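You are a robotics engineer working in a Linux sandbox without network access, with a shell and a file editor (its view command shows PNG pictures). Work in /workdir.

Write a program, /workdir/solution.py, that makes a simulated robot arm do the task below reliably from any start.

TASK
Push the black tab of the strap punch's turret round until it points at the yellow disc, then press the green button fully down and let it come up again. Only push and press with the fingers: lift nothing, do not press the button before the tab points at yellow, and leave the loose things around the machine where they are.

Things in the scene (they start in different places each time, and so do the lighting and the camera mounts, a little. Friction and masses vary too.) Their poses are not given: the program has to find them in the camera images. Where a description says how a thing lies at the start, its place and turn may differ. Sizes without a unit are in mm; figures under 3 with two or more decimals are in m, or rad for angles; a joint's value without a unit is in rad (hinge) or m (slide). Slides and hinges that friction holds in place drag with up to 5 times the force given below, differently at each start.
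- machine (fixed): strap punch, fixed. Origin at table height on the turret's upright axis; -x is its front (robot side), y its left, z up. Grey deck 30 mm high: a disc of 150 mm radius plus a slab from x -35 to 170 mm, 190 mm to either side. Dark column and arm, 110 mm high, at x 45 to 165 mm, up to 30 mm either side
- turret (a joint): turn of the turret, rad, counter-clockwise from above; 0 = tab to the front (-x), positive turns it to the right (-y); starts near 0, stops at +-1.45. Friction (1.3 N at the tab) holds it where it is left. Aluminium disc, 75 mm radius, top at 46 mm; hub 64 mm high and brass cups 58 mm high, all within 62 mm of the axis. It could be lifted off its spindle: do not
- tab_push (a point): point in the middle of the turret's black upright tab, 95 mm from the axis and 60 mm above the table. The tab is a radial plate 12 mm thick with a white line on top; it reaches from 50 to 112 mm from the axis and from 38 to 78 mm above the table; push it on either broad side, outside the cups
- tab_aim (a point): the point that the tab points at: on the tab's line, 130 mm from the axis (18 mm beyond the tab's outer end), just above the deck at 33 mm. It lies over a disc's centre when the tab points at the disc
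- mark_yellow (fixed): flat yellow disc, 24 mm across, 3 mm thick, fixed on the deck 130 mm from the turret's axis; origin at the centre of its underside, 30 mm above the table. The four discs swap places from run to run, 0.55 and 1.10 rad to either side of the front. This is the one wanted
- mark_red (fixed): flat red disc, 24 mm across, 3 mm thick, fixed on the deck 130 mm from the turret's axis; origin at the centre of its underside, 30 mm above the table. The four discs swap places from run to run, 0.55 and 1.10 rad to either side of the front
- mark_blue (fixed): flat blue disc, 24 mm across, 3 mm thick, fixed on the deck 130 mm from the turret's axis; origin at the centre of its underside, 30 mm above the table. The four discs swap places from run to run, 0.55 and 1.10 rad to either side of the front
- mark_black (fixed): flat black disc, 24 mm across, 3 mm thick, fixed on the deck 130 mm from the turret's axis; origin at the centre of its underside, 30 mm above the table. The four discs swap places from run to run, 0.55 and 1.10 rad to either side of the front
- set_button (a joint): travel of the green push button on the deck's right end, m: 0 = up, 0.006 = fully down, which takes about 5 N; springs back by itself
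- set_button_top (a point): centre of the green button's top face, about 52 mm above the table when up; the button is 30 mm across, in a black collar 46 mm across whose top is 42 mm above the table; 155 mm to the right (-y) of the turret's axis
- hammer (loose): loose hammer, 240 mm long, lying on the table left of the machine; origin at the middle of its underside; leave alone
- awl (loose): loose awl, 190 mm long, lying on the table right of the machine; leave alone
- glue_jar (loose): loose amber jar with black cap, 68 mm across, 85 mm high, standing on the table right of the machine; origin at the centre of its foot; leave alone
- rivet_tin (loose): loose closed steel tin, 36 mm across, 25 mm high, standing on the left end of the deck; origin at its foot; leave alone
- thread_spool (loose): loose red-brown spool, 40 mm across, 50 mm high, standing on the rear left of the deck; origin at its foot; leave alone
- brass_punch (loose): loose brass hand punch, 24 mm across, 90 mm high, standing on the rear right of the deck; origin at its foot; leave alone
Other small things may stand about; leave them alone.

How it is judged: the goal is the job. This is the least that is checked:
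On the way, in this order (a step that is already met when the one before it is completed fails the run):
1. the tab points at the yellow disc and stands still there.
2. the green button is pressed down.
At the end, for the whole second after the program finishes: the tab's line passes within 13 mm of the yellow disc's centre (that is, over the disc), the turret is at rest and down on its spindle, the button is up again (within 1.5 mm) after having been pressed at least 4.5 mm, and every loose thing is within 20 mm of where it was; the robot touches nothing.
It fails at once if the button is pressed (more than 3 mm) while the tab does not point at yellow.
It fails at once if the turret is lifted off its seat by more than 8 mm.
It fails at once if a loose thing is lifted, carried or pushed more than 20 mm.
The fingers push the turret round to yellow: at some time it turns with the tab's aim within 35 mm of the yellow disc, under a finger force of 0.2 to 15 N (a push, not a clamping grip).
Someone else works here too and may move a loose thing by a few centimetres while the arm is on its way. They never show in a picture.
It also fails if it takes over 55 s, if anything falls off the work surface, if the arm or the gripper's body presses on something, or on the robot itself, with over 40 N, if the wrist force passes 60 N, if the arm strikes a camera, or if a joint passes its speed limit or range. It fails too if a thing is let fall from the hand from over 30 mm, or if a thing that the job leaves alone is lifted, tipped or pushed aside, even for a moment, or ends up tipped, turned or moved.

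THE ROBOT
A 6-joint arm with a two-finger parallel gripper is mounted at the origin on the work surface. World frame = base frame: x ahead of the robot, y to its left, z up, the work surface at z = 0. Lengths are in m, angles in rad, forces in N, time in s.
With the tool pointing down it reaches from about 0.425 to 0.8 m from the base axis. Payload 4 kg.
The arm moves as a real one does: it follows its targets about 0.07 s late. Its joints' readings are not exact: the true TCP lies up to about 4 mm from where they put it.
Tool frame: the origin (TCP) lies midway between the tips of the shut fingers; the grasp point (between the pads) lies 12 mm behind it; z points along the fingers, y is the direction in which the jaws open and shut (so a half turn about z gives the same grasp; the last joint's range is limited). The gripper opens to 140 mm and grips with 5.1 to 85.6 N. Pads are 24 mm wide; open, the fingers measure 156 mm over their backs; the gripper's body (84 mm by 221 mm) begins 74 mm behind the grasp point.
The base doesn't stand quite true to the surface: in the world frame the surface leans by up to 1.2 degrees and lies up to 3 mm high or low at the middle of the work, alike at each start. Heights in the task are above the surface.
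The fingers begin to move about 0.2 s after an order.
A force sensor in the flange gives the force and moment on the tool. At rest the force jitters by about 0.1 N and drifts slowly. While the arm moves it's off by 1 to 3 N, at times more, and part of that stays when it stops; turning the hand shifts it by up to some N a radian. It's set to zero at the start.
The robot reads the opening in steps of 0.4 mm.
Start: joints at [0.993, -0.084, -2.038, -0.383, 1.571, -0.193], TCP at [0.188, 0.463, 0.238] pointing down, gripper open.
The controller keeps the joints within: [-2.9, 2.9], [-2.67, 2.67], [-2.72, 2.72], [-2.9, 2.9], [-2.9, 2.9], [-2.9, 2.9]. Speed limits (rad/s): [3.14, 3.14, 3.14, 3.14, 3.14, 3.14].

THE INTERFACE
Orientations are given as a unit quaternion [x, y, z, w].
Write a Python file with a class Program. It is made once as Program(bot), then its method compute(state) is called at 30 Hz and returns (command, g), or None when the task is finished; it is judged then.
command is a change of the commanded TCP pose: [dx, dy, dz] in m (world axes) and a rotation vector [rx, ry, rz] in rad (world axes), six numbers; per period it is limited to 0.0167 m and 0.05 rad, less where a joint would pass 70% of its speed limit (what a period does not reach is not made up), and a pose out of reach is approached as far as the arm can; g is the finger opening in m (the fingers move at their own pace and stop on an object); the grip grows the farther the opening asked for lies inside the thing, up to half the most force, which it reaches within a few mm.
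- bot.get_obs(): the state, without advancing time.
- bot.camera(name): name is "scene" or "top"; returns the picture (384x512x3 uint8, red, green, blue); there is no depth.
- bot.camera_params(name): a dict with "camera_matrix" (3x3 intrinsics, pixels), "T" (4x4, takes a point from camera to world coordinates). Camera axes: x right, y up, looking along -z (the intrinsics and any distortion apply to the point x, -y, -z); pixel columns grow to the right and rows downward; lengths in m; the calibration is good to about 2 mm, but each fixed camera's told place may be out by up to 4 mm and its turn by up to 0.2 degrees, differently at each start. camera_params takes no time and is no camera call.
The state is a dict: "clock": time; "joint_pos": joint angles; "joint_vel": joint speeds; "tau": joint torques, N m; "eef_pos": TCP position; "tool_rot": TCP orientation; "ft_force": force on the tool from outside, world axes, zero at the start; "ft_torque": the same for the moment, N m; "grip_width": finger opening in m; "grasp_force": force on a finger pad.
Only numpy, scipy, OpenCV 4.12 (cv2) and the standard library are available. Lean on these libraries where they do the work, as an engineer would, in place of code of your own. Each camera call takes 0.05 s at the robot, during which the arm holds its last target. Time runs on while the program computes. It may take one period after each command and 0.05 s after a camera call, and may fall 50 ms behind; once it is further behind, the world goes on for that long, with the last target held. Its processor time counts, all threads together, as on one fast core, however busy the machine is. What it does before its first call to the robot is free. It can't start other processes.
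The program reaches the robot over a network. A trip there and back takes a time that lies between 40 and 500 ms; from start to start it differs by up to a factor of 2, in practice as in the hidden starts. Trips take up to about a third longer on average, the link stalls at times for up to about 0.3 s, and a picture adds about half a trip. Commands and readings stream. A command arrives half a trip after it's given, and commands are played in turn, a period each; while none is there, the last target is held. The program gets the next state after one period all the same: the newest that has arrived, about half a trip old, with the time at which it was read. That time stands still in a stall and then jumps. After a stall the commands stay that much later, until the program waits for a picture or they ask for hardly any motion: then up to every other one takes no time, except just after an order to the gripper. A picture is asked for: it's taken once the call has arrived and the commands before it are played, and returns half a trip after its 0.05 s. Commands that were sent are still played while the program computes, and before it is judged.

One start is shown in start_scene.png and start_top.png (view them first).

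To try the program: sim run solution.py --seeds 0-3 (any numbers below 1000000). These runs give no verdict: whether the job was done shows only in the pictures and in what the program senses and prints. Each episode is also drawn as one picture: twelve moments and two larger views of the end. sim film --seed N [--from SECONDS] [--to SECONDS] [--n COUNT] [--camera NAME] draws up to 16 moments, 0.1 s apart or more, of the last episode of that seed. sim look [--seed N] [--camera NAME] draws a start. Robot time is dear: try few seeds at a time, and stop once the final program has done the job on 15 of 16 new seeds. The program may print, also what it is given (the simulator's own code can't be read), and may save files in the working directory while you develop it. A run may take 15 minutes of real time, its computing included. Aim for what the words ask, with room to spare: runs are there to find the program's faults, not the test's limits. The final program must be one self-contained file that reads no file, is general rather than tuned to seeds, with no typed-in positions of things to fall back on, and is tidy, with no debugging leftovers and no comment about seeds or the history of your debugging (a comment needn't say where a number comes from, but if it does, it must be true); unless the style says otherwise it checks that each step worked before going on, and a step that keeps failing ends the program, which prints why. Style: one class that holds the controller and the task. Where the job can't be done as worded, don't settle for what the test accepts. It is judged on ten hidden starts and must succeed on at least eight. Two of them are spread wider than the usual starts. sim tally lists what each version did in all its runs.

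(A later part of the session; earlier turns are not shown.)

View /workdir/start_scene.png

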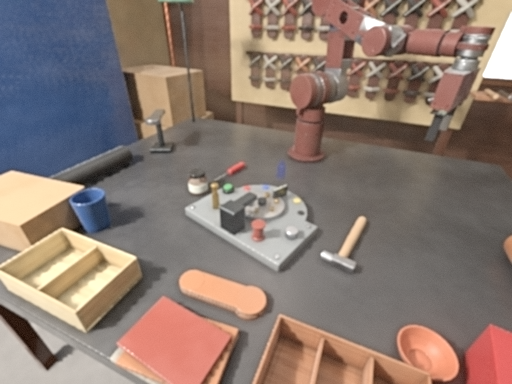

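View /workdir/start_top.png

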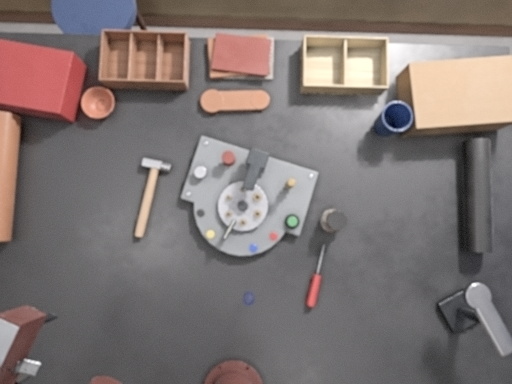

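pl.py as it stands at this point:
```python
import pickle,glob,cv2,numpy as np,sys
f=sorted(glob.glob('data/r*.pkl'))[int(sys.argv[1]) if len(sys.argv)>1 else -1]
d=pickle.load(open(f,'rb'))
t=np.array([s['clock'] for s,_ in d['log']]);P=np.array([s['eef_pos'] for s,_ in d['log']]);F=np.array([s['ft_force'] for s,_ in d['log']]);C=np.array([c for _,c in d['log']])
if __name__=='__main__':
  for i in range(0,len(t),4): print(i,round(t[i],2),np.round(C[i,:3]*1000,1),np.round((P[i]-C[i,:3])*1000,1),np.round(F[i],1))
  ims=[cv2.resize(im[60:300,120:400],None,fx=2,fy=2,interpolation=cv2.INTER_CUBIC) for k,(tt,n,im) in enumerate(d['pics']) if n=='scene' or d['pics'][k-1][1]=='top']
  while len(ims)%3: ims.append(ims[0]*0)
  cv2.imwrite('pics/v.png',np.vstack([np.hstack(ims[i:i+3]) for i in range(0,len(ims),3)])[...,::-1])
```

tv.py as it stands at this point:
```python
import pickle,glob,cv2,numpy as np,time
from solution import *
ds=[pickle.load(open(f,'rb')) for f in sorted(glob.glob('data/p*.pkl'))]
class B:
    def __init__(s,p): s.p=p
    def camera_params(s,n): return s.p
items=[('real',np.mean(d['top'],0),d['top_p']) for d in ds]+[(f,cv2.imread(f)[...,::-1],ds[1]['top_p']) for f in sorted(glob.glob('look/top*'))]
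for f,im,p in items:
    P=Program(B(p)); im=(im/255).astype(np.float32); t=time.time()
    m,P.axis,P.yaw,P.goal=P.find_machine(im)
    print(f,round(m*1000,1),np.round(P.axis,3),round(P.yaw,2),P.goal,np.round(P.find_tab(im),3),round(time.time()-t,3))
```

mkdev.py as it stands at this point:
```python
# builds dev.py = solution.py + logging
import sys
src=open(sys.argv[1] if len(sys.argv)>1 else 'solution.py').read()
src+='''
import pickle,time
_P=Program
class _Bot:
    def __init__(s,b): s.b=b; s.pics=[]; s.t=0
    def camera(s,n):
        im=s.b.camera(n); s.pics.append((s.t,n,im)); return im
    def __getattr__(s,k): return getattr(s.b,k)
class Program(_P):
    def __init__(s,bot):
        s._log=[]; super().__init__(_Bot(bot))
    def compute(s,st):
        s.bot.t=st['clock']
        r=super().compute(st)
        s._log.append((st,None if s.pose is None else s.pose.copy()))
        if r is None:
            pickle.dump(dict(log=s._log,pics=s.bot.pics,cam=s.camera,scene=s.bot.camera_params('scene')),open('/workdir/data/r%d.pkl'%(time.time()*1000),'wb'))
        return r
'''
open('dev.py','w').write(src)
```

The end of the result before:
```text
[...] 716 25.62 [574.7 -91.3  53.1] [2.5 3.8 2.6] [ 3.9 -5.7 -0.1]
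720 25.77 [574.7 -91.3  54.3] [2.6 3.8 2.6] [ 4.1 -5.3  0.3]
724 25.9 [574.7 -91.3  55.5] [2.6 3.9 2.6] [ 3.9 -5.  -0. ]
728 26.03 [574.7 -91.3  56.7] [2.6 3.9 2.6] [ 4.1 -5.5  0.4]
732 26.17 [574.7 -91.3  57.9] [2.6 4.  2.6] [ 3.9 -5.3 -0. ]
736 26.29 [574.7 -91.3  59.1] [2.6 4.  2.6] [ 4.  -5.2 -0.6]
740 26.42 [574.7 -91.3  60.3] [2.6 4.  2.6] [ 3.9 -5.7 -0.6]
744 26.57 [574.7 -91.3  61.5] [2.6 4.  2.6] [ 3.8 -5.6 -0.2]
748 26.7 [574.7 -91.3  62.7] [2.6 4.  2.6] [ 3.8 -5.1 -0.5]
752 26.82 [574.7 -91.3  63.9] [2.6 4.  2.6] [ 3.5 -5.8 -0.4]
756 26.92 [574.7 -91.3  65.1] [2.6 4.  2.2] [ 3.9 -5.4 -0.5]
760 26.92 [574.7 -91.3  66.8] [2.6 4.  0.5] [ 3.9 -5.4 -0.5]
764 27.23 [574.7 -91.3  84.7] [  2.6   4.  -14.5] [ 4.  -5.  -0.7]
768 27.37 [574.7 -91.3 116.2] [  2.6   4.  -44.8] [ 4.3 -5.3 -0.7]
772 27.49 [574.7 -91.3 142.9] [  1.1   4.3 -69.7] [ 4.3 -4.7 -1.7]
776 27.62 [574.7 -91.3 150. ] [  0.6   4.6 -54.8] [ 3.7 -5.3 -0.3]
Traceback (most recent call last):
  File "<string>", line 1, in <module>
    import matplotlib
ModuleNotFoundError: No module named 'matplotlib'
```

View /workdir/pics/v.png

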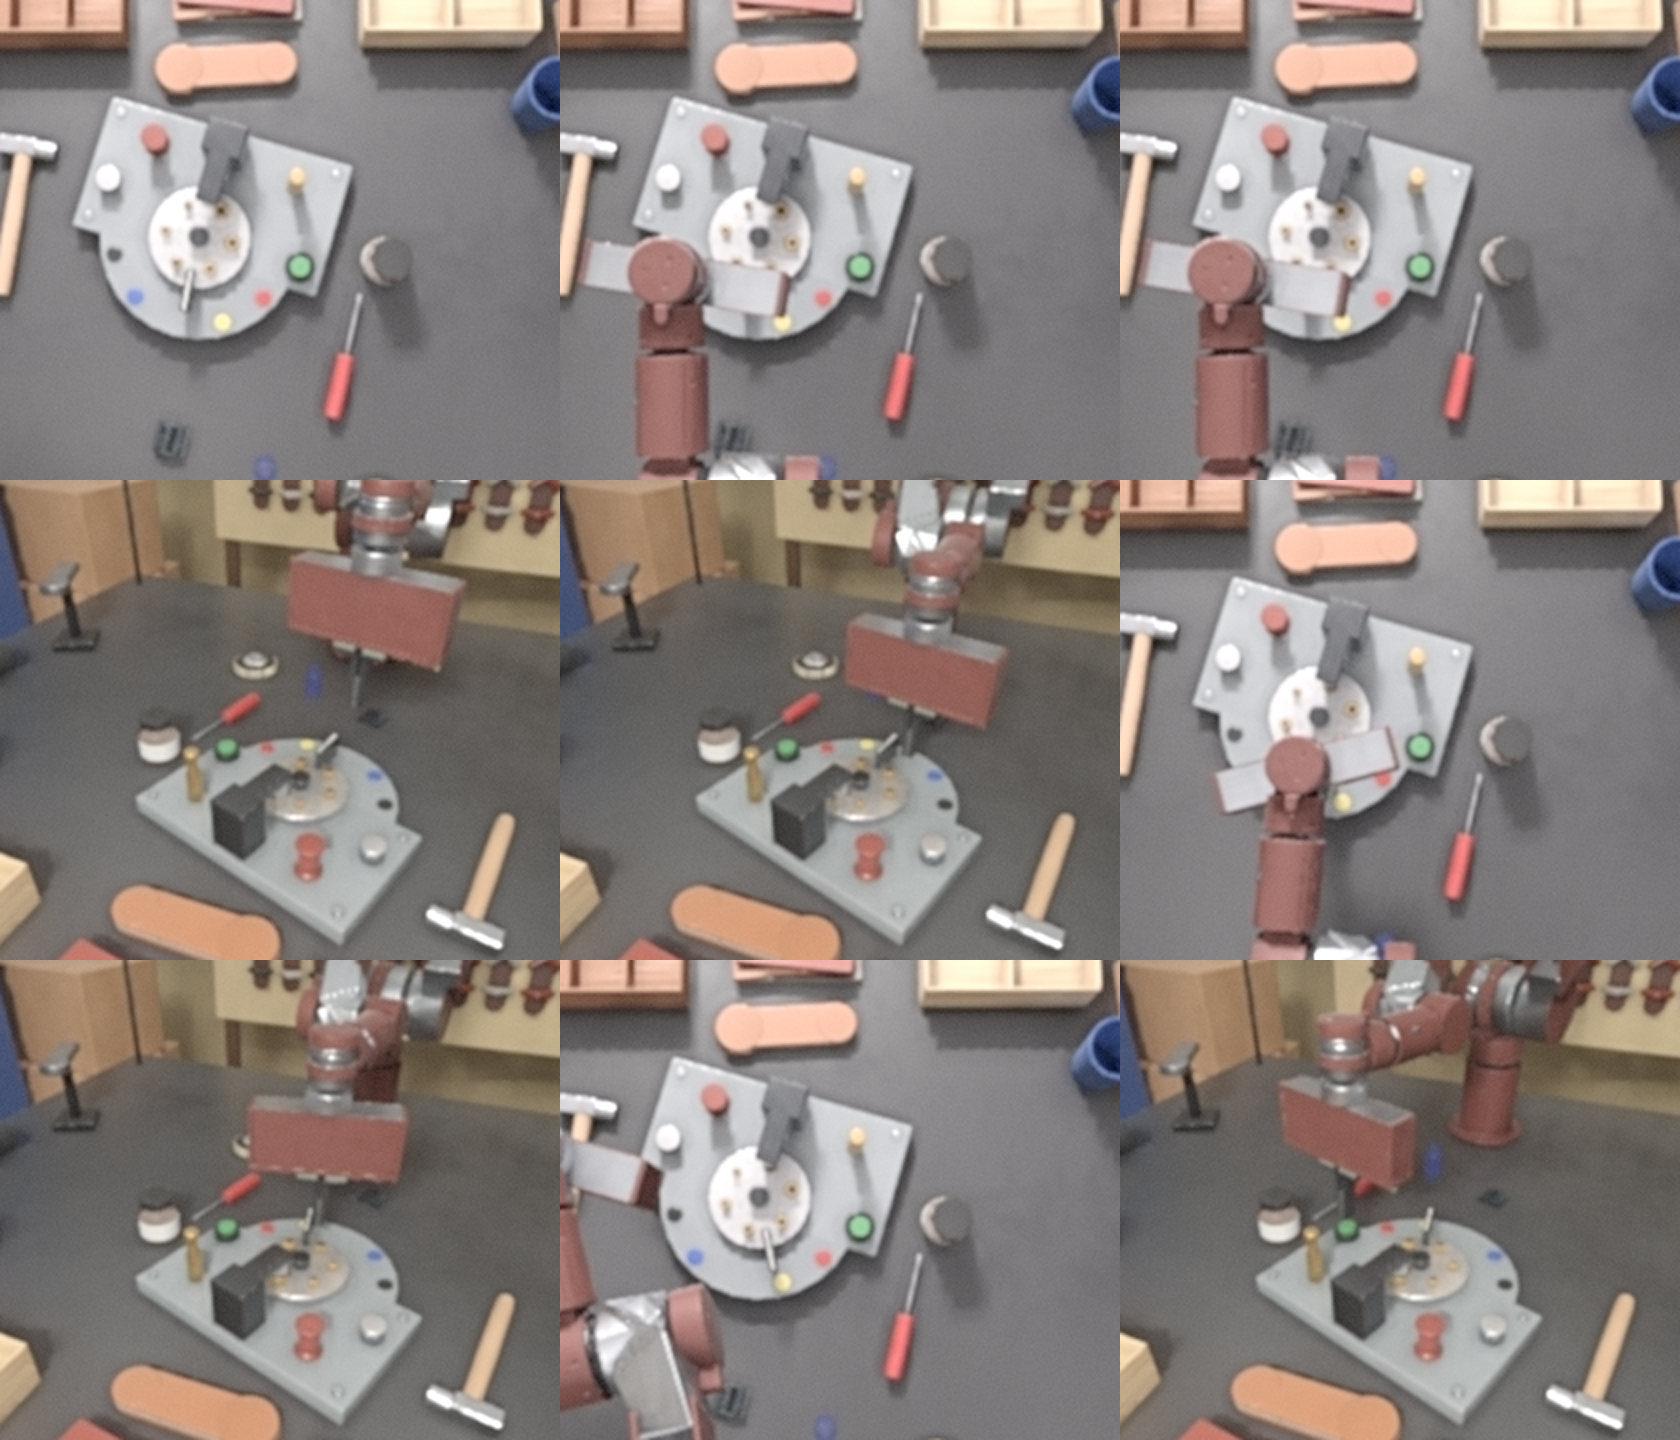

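```bash
cd /workdir; cat > fk.py <<'E'
from pl import *
from scipy.optimize import fsolve
q=np.array([s['joint_pos'] for s,_ in d['log']])
r=P[:,0]*np.cos(q[:,0])+P[:,1]*np.sin(q[:,0]); lat=-P[:,0]*np.sin(q[:,0])+P[:,1]*np.cos(q[:,0])
print('lat',lat.mean(),lat.std())
def feat(a,b,c): return np.stack([np.ones_like(a),np.sin(a),np.cos(a),np.sin(a-b),np.cos(a-b),c],-1)
A=feat(q[:,1],q[:,2],q[:,1]-q[:,2]+q[:,3]-np.pi/2)
W,res,*_=np.linalg.lstsq(A,np.c_[r,P[:,2]],rcond=None); print(W.round(3),np.sqrt(res/len(r)))
for z in (.055,.11,.15,.2):
  for R in (.35,.38,.4,.425,.5,.75,.8,.85):
    x=fsolve(lambda x: feat(x[0],x[1],0.)@W-[np.sqrt(R*R-lat.mean()**2),z],[.3,-2.])
    print(z,R,x.round(2),round(np.pi/2-x[0]+x[1],2))
E
python3 fk.py
```

```text
lat 0.09575177758995569 0.0003925458712624512
[[ 0.227  0.041]
 [ 0.316  0.   ]
 [-0.     0.316]
 [ 0.313 -0.   ]
 [-0.     0.313]
 [-0.261 -0.226]] [1.66108015e-06 1.99387179e-06]
0.055 0.35 [ 0.07 -2.79] -1.29
0.055 0.38 [ 0.15 -2.69] -1.26
0.055 0.4 [ 0.19 -2.62] -1.24
0.055 0.425 [ 0.24 -2.54] -1.21
0.055 0.5 [ 0.39 -2.27] -1.09
0.055 0.75 [ 0.94 -1.21] -0.58
0.055 0.8 [ 1.1  -0.89] -0.42
0.055 0.85 [ 1.36 -0.37] -0.16
0.11 0.35 [-0.33 -2.73] -0.82
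0.11 0.38 [-0.19 -2.64] -0.88
0.11 0.4 [-0.11 -2.58] -0.9
0.11 0.425 [-0.02 -2.5 ] -0.91
0.11 0.5 [ 0.2  -2.24] -0.88
0.11 0.75 [ 0.85 -1.18] -0.46
0.11 0.8 [ 1.02 -0.86] -0.31
0.11 0.85 [ 1.31 -0.3 ] -0.04
0.15 0.35 [-0.52 -2.64] -0.56
0.15 0.38 [-0.36 -2.57] -0.64
0.15 0.4 [-0.27 -2.51] -0.68
0.15 0.425 [-0.16 -2.44] -0.7
0.15 0.5 [ 0.09 -2.2 ] -0.72
0.15 0.75 [ 0.79 -1.14] -0.37
0.15 0.8 [ 0.98 -0.81] -0.22
0.15 0.85 [ 1.33 -0.13] 0.11
0.2 0.35 [-0.64 -2.52] -0.3
0.2 0.38 [-0.49 -2.45] -0.39
0.2 0.4 [-0.4 -2.4] -0.44
0.2 0.425 [-0.29 -2.34] -0.48
0.2 0.5 [-0.02 -2.12] -0.52
0.2 0.75 [ 0.74 -1.07] -0.24
0.2 0.8 [ 0.94 -0.71] -0.08
0.2 0.85 [ 1.32 -0.  ] 0.25
/workdir/fk.py:11: RuntimeWarning: The iteration is not making good progress, as measured by the 
 improvement from the last ten iterations.
  x=fsolve(lambda x: feat(x[0],x[1],0.)@W-[np.sqrt(R*R-lat.mean()**2),z],[.3,-2.])
```

```bash
cd /workdir; cat > solution.py <<'E'
"""Strap punch: push the turret's tab round to the yellow disc, then press the green button.

The top camera gives the machine's pose and the tab's angle. The shut fingers push the tab
along its arc, the arm steps aside for a new picture, and the push is corrected until the tab
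points at yellow. The button is then pressed by feel.

Lengths are in m, angles in rad, forces in N. Points in the plane are complex numbers x + iy.
A hand pose is (x, y, z, heading of the tool's x axis), with the tool pointing down.
"""
import itertools

import cv2
import numpy as np
from scipy import ndimage
from scipy.spatial.transform import Rotation

PERIOD = 1 / 30

# The machine, in its own frame.
DISC_SLOTS = (-1.10, -0.55, 0.55, 1.10)
DISC_RADIUS, DISC_Z = 0.130, 0.033
BUTTON_XY, BUTTON_Z, BUTTON_STROKE = -0.155j, 0.052, 0.006
TAB_TOP_Z = 0.078
TURRET_STOP = 1.45

# Vision.
HUES = {"green": 148, "yellow": 102, "red": 22, "blue": 282}  # degrees in the Lab a-b plane
MIN_CHROMA = 9
MAX_MISFIT = 0.007
MIN_LINE_CONTRAST = 0.06
LOOK_TRIES = 3

# Moving.
TRAVEL_Z = 0.150          # fingertips clear of everything on and beside the machine
ASIDE_REACH, ASIDE_Z = 0.55, 0.200
ASIDE_SWING = 0.52        # turn about the base that takes the arm out of the top camera's way
MAX_ACCELERATION, MAX_TURN_RATE = 1.2, 1.0
BLOCKED_FORCE = 22.0

# Pushing the tab.
PUSH_RADIUS, PUSH_Z = 0.095, 0.057
PUSH_OFFSET = 0.0125      # TCP to the tab's middle: half of each thickness, less the arm's give
RUN_UP, BACK_OFF = 0.23, 0.12
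MAX_BIAS = 0.15           # a larger miss is a failed push, not an error of calibration
AIM_GOOD, AIM_LIMIT = 0.03, 0.07
PUSH_TRIES = 3

# Pressing the button.
HEIGHT_MARGIN = 0.012
TOUCH_FORCE, BOTTOM_FORCE = 1.1, 8.5
SEEK_SPEED, PRESS_SPEED = 0.006, 0.0018
MIN_STROKE = 0.0045
PRESS_TRIES = 2


class TaskError(Exception):
    """A step that cannot be completed."""


class Program:
    def __init__(self, bot):
        self.bot = bot
        self.camera = bot.camera_params("top")
        self.state = None
        self.pose = None  # the commanded hand pose
        self.axis = None  # the turret's axis in the world
        self.yaw = None   # the machine's heading in the world
        self.goal = None  # the turret angle at which the tab points at yellow
        self.steps = self.task()

    def compute(self, state):
        self.state = state
        try:
            return next(self.steps), 0.0
        except StopIteration:
            return None
        except TaskError as error:
            print(f"Stopped: {error}.")
            return None

    # ------------------------------------------------------------------ task

    def task(self):
        self.pose = self.measured_pose()
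        tab = self.survey()
        yield from self.turn_to_yellow(tab)
        yield from self.press_button()
        print("Done.")

    def survey(self):
        """Locate the machine and return the tab's angle."""
        for _ in range(LOOK_TRIES):
            image = self.picture()
            if self.find_machine(image):
                tab = self.find_tab(image)
                if tab is not None:
                    print(f"Turret at ({self.axis.real:.3f}, {self.axis.imag:.3f}), heading {self.yaw:.2f}; "
                          f"tab at {tab:.3f}, yellow at {self.goal:.2f}.")
                    return tab
        raise TaskError("the machine and its tab cannot be made out in the top picture")

    def turn_to_yellow(self, tab):
        bias = 0.0  # the tab's angle as the camera sees it, less the angle the arm pushed it to
        for _ in range(PUSH_TRIES):
            aim = self.goal - bias
            yield from self.push(tab - bias, aim)
            tab = yield from self.inspect_tab()
            print(f"After the push the tab is {1000 * DISC_RADIUS * (tab - self.goal):+.1f} mm off yellow.")
            if abs(tab - self.goal) < AIM_GOOD:
                return
            if abs(tab - aim) < MAX_BIAS:
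                bias = tab - aim
        if abs(tab - self.goal) > AIM_LIMIT:
            raise TaskError("the tab could not be brought to yellow, so the button is left alone")

    def push(self, start, end):
        """Lower the fingers behind the tab, push it along its arc and withdraw."""
        direction = np.sign(end - start)

        def behind_tab(angle, z=PUSH_Z):
            return np.append(self.on_turret(angle, PUSH_RADIUS, z, -direction * PUSH_OFFSET), self.yaw + angle)

        def arc(first, last):
            return lambda s: behind_tab(first + s * (last - first))

        start -= direction * RUN_UP
        yield from self.travel(behind_tab(start, TRAVEL_Z))
        if self.state["grip_width"] > 0.003:
            raise TaskError("the fingers do not shut")
        if (yield from self.move(behind_tab(start), 0.12, guarded=True)):
            yield from self.follow(arc(start, end), 0.06, guarded=True)
            yield from self.hold(0.3)
            reached = self.pose[3] - self.yaw
            yield from self.follow(arc(reached, reached - direction * BACK_OFF), 0.04)
        yield from self.rise()

    def inspect_tab(self):
        """Swing the arm out of the top camera's way and return the tab's angle."""
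        for attempt in range(LOOK_TRIES):
            bearing = np.angle(self.axis) - ASIDE_SWING - 0.08 * attempt
            place = ASIDE_REACH * np.exp(1j * bearing)
            yield from self.swing(np.array([place.real, place.imag, ASIDE_Z, self.yaw]))
            tab = self.find_tab(self.picture())
            if tab is not None:
                return tab
        raise TaskError("the tab cannot be seen after the push")

    def press_button(self):
        button = self.axis + BUTTON_XY * np.exp(1j * self.yaw)
        above = np.array([button.real, button.imag, BUTTON_Z + HEIGHT_MARGIN, self.yaw])
        yield from self.travel(np.array([*above[:2], TRAVEL_Z, self.yaw]))
        for _ in range(PRESS_TRIES):
            yield from self.move(above, 0.12)
            yield from self.settle()
            down, up = yield from self.stroke()
            print(f"The button went down {1000 * down:.1f} mm and came up {1000 * up:.1f} mm.")
            if min(down, up) > MIN_STROKE:
                break
        yield from self.rise()
        yield from self.settle()
        if min(down, up) <= MIN_STROKE:
            raise TaskError("the button's full stroke, down and up, was not felt")

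    def stroke(self):
        """Press down to the hard stop and come back. Return how far the spring was felt each way."""
        rest = []
        for _ in range(10):
            rest.append(self.state["ft_force"][2])
            yield np.zeros(6)
        rest = np.mean(rest)
        heights, forces = [], []

        def step(speed):
            clock = self.state["clock"]
            yield self.command(self.pose + [0, 0, speed * PERIOD, 0])
            while self.state["clock"] == clock:  # the link has stalled: do not move blind
                yield np.zeros(6)
            heights.append(self.state["eef_pos"][2])
            forces.append(self.state["ft_force"][2] - rest)

        force = 0.0
        while force < BOTTOM_FORCE and self.pose[2] > BUTTON_Z - BUTTON_STROKE - HEIGHT_MARGIN:
            yield from step(-SEEK_SPEED if force < TOUCH_FORCE else -PRESS_SPEED)
            force = np.median(forces[-3:])
        for _ in range(10):
            yield from step(0.0)
        turn, bottom = len(heights), heights[-1]
        bottomed = np.median(forces[-5:]) > BOTTOM_FORCE
        while self.pose[2] < bottom + 2 * BUTTON_STROKE:
            yield from step(SEEK_SPEED)
        if not bottomed:
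            return 0.0, 0.0
        free = ndimage.median_filter(forces, 5) < TOUCH_FORCE
        travel = np.array(heights) - bottom
        return tuple(travel[part][free[part]].min(initial=travel[part].max()) for part in (np.s_[:turn], np.s_[turn:]))

    # ---------------------------------------------------------------- motion

    def measured_pose(self):
        x_axis = Rotation.from_quat(self.state["tool_rot"]).apply([1, 0, 0])
        return np.append(self.state["eef_pos"], np.arctan2(x_axis[1], x_axis[0]))

    def command(self, pose):
        change = pose - self.pose
        self.pose = pose
        return np.array([*change[:3], 0, 0, change[3]])

    def hold(self, seconds):
        for _ in range(round(seconds / PERIOD)):
            yield np.zeros(6)

    def settle(self):
        """Wait until the readings show the arm at rest."""
        yield from self.hold(0.3)
        still = 0
        for _ in range(round(3 / PERIOD)):
            still = still + 1 if np.abs(self.state["joint_vel"]).max() < 0.012 else 0
            if still == 5:
                return
            yield np.zeros(6)

    def follow(self, path, speed, guarded=False):
        """Run smoothly along path(0..1). Return False if a guarded move meets an obstacle."""
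        legs = np.diff([path(s) for s in np.linspace(0, 1, 20)], axis=0)
        length, turn = np.linalg.norm(legs[:, :3], axis=1).sum(), np.abs(legs[:, 3]).sum()
        duration = max(np.pi / 2 * max(length / speed, turn / MAX_TURN_RATE),
                       np.pi * np.sqrt(length / (2 * MAX_ACCELERATION)), 0.2)
        count = int(np.ceil(duration / PERIOD))
        rest = self.state["ft_force"]
        for k in range(1, count + 1):
            if guarded and np.linalg.norm(self.state["ft_force"] - rest) > BLOCKED_FORCE:
                print("The fingers are blocked.")
                return False
            yield self.command(path((1 - np.cos(np.pi * k / count)) / 2))
        return True

    def move(self, pose, speed, guarded=False):
        start = self.pose
        return (yield from self.follow(lambda s: start + s * (pose - start), speed, guarded))

    def rise(self):
        yield from self.move(np.array([*self.pose[:2], TRAVEL_Z, self.pose[3]]), 0.2)

    def swing(self, pose):
        """Move round the base, since a straight line may pass too close to it."""
        start = self.pose
        first, last = complex(*start[:2]), complex(*pose[:2])

        def path(s):
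            place = first * (last / first) ** s
            return np.array([place.real, place.imag, *(start[2:] + s * (pose[2:] - start[2:]))])

        yield from self.follow(path, 0.35)

    def travel(self, pose):
        """Swing to a pose in free space and make sure that the hand is there."""
        yield from self.swing(pose)
        for _ in range(3):
            yield from self.settle()
            self.pose = self.measured_pose()
            if np.linalg.norm(pose[:3] - self.pose[:3]) < 0.002 and abs(pose[3] - self.pose[3]) < 0.02:
                return
            yield from self.move(pose, 0.1)
        raise TaskError(f"the arm cannot reach {np.round(pose[:3], 3)}")

    # ---------------------------------------------------------------- vision

    def picture(self):
        """The mean of two top pictures, taken once all commands so far have been played."""
        return np.mean([self.bot.camera("top") for _ in range(2)], axis=0, dtype=np.float32) / 255

    def project(self, points):
        K, T = self.camera["camera_matrix"], self.camera["T"]
        local = (points - T[:3, 3]) @ T[:3, :3] * [1, -1, -1]
        return (local / local[..., 2:]) @ K[:2].T

    def unproject(self, pixel, z):
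        K, T = self.camera["camera_matrix"], self.camera["T"]
        ray = T[:3, :3] @ (np.linalg.solve(K, [*pixel, 1]) * [1, -1, -1])
        return complex(*(T[:2, 3] + ray[:2] * (z - T[2, 3]) / ray[2]))

    def on_turret(self, angle, radius, z, side=0.0):
        """The world point on the line of a turret angle, shifted by `side` towards larger angles."""
        place = self.axis - (radius + 1j * side) * np.exp(1j * (self.yaw + angle))
        return np.stack(np.broadcast_arrays(place.real, place.imag, z), axis=-1)

    def colour_spots(self, image):
        """For each of HUES in turn, the world places of the small patches of that colour."""
        ab = cv2.GaussianBlur(cv2.cvtColor(image, cv2.COLOR_RGB2Lab)[..., 1:], (0, 0), 0.8)
        ab -= np.median(ab[::4, ::4], axis=(0, 1))
        chroma = ab[..., 0] + 1j * ab[..., 1]
        spots = []
        for colour, hue in HUES.items():
            tint = chroma * np.exp(-1j * np.radians(hue))
            weight = (tint.real - MIN_CHROMA) * (np.abs(tint.imag) < 0.55 * tint.real)
            _, labels, stats, _ = cv2.connectedComponentsWithStats((weight > 0).astype(np.uint8))
            places = []
            for label, (u, v, width, height, area) in enumerate(stats):
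                if 15 < area < 250:
                    box = np.s_[v:v + height, u:u + width]
                    dv, du = ndimage.center_of_mass(weight[box], labels[box], label)
                    places.append(self.unproject((u + du, v + dv), BUTTON_Z if colour == "green" else DISC_Z))
            spots.append(np.array(places))
        return spots

    def find_machine(self, image):
        """Fit the button and the three coloured discs, in every order the discs can have."""
        spots = self.colour_spots(image)
        if min(map(len, spots)) == 0:
            return False
        best = MAX_MISFIT
        for slots in itertools.permutations(DISC_SLOTS, 3):
            model = np.append(BUTTON_XY, -DISC_RADIUS * np.exp(1j * np.array(slots)))
            for green, yellow in itertools.product(*spots[:2]):
                if abs(abs(yellow - green) - abs(model[1] - model[0])) > 2 * MAX_MISFIT:
                    continue
                expected = green + (model - model[0]) * (yellow - green) / (model[1] - model[0])
                seen = np.array([places[np.argmin(np.abs(places - e))] for places, e in zip(spots, expected)])
                yaw = np.angle(np.vdot(model - model.mean(), seen - seen.mean()))
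                axes = seen - model * np.exp(1j * yaw)
                misfit = np.abs(axes - axes.mean()).max()
                if misfit < best:
                    best, self.axis, self.yaw, self.goal = misfit, axes.mean(), yaw, slots[0]
        return best < MAX_MISFIT

    def find_tab(self, image):
        """The turret angle at which the tab's white line shows between its black edges, or None."""
        grey = cv2.cvtColor(image, cv2.COLOR_RGB2GRAY)
        angles = np.arange(-TURRET_STOP - 0.05, TURRET_STOP + 0.05, 0.004)
        radii = np.linspace(0.078, 0.106, 12)
        pixels = self.project(np.array([self.on_turret(angles[:, None], radii, TAB_TOP_Z, side)
                                        for side in (0.0, -0.0055, 0.0055)]))
        line, left, right = ndimage.map_coordinates(grey, [pixels[..., 1], pixels[..., 0]])
        contrast = np.median(line - np.maximum(left, right), axis=1)
        if contrast.max() < MIN_LINE_CONTRAST:
            return None
        near = np.abs(angles - angles[np.argmax(contrast)]) < 0.04
        return angles[near][np.argmax(np.mean(2 * line - left - right, axis=1)[near])]
E
cat > tv.py <<'E'
import pickle,glob,cv2,numpy as np,time
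import solution
from solution import *
solution.MAX_MISFIT=0.009
ds=[pickle.load(open(f,'rb')) for f in sorted(glob.glob('data/p*.pkl'))]
class B:
    def __init__(s,p): s.p=p
    def camera_params(s,n): return s.p
items=[('real',np.mean(d['top'],0),d['top_p']) for d in ds]+[(f,cv2.imread(f)[...,::-1],ds[1]['top_p']) for f in sorted(glob.glob('look/top*'))]
ref={}
for g in ([1,1,1],[.5,.5,.5],[.7,.7,.7],[1.2]*3,[1.35]*3,[1.1,1,.85],[.88,1,1.12],[.92,1.05,.92]):
  bad=[];dev=0
  for k,(f,im,p) in enumerate(items):
    P=Program(B(p)); im=np.clip(im/255*g,0,1).astype(np.float32)
    if not P.find_machine(im): bad.append((k,'m')); continue
    t=P.find_tab(im)
    if t is None: bad.append((k,'t')); continue
    r=ref.setdefault(k,(P.goal,t,P.axis))
    if r[0]!=P.goal: bad.append((k,'WRONG'))
    dev=max(dev,abs(t-r[1]))
  print(g,bad,round(dev,3))
E
python3 tv.py; python3 mkdev.py; sim run dev.py --seeds 1-3
```

```text
[1, 1, 1] [] 0
[0.5, 0.5, 0.5] [] 0.004
[0.7, 0.7, 0.7] [] 0.004
[1.2, 1.2, 1.2] [(2, 'm')] 0.024
[1.35, 1.35, 1.35] [(1, 'm'), (2, 'm'), (3, 'm'), (4, 'm'), (5, 'm'), (6, 'm'), (7, 'm'), (8, 'm'), (9, 'm'), (11, 'm'), (12, 'm'), (13, 'm'), (14, 'm'), (15, 'm'), (16, 'm'), (17, 'm'), (18, 'm'), (19, 'm'), (20, 'm'), (21, 'm'), (22, 'm'), (23, 'm'), (24, 'm'), (25, 'm'), (26, 'm'), (27, 'm'), (28, 'm'), (30, 'm'), (31, 'm'), (32, 'm'), (33, 'm'), (34, 'm'), (35, 'm'), (38, 'm'), (40, 'm'), (42, 'm'), (43, 'm'), (45, 'm'), (46, 'm'), (47, 'm'), (48, 'm'), (49, 'm')] 0.024
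[1.1, 1, 0.85] [] 0.004
[0.88, 1, 1.12] [] 0.004
[0.92, 1.05, 0.92] [] 0.004
seed 1: ran (41.38 s, 0.1 s of it while the program computed)
  peaks (forces smoothed over 0.04 s; joint_speed as a share of its limit): {'wrist_N': 12.29, 'joint_speed': 0.5}
  printed:
    Turret at (0.606, 0.169), heading 0.27; tab at 0.000, yellow at -1.10.
    After the push the tab is -7.3 mm off yellow.
    After the push the tab is +4.7 mm off yellow.
    After the push the tab is -6.2 mm off yellow.
    The button went down 6.3 mm and came up 6.1 mm.
    Done.
seed 2: ran (41.03 s, 0.1 s of it while the program computed)
  peaks (forces smoothed over 0.04 s; joint_speed as a share of its limit): {'wrist_N': 15.45, 'joint_speed': 0.42}
  printed:
    Turret at (0.565, 0.065), heading -0.25; tab at 0.248, yellow at -0.55.
    After the push the tab is -10.1 mm off yellow.
    After the push the tab is +7.5 mm off yellow.
    After the push the tab is -7.5 mm off yellow.
    The button went down 6.3 mm and came up 6.1 mm.
    Done.
seed 3: ran (38.83 s, 0.1 s of it while the program computed)
  peaks (forces smoothed over 0.04 s; joint_speed as a share of its limit): {'wrist_N': 14.11, 'joint_speed': 0.24}
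  printed:
    Turret at (0.594, -0.105), heading 0.05; tab at -0.104, yellow at 0.55.
    After the push the tab is +8.6 mm off yellow.
    After the push the tab is -6.0 mm off yellow.
    After the push the tab is +5.5 mm off yellow.
    The button went down 6.3 mm and came up 6.2 mm.
    Done.
seed 1 drawn, picture: /workdir/pics/film_6_1.png
seed 2 drawn, picture: /workdir/pics/film_6_2.png
seed 3 drawn, picture: /workdir/pics/film_6_3.png
3 run
```

```bash
cd /workdir; cat > st.py <<'E'
exec(open('tv.py').read().split('ref={}')[0])
R=[]
for f,im,p in items:
    P=Program(B(p)); im=(im/255).astype(np.float32); P.find_machine(im)
    lab=cv2.GaussianBlur(cv2.cvtColor(im,cv2.COLOR_RGB2Lab),(0,0),1)
    def at(a): 
        u,v=P.project(P.on_turret(a,.13,.033)).round().astype(int); return lab[v,u]
    y=at(P.goal); L=sorted(at(a)[0] for a in DISC_SLOTS)
    R.append([*y,at(P.goal*1.5 if abs(P.goal)<1 else P.goal*.75)[0],*L])
R=np.array(R); np.set_printoptions(precision=0,suppress=True); print(R.min(0),R.max(0)); print(R[np.argsort(R[:,2])][:8])
E
python3 st.py
```

View /workdir/pics/film_6_1.png

```text
[86. -9. 21. 66. 38. 48. 58. 86.] [99.  1. 31. 85. 56. 71. 73. 99.]
[[89. -1. 21. 77. 44. 65. 66. 89.]
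 [88.  0. 23. 79. 43. 61. 64. 88.]
 [88. -3. 24. 71. 46. 57. 58. 88.]
 [93. -0. 25. 80. 51. 69. 71. 93.]
 [95. -3. 25. 81. 47. 65. 71. 95.]
 [86.  1. 25. 71. 44. 56. 64. 86.]
 [90. -0. 25. 74. 43. 61. 66. 90.]
 [92.  1. 25. 81. 45. 63. 68. 92.]]
```

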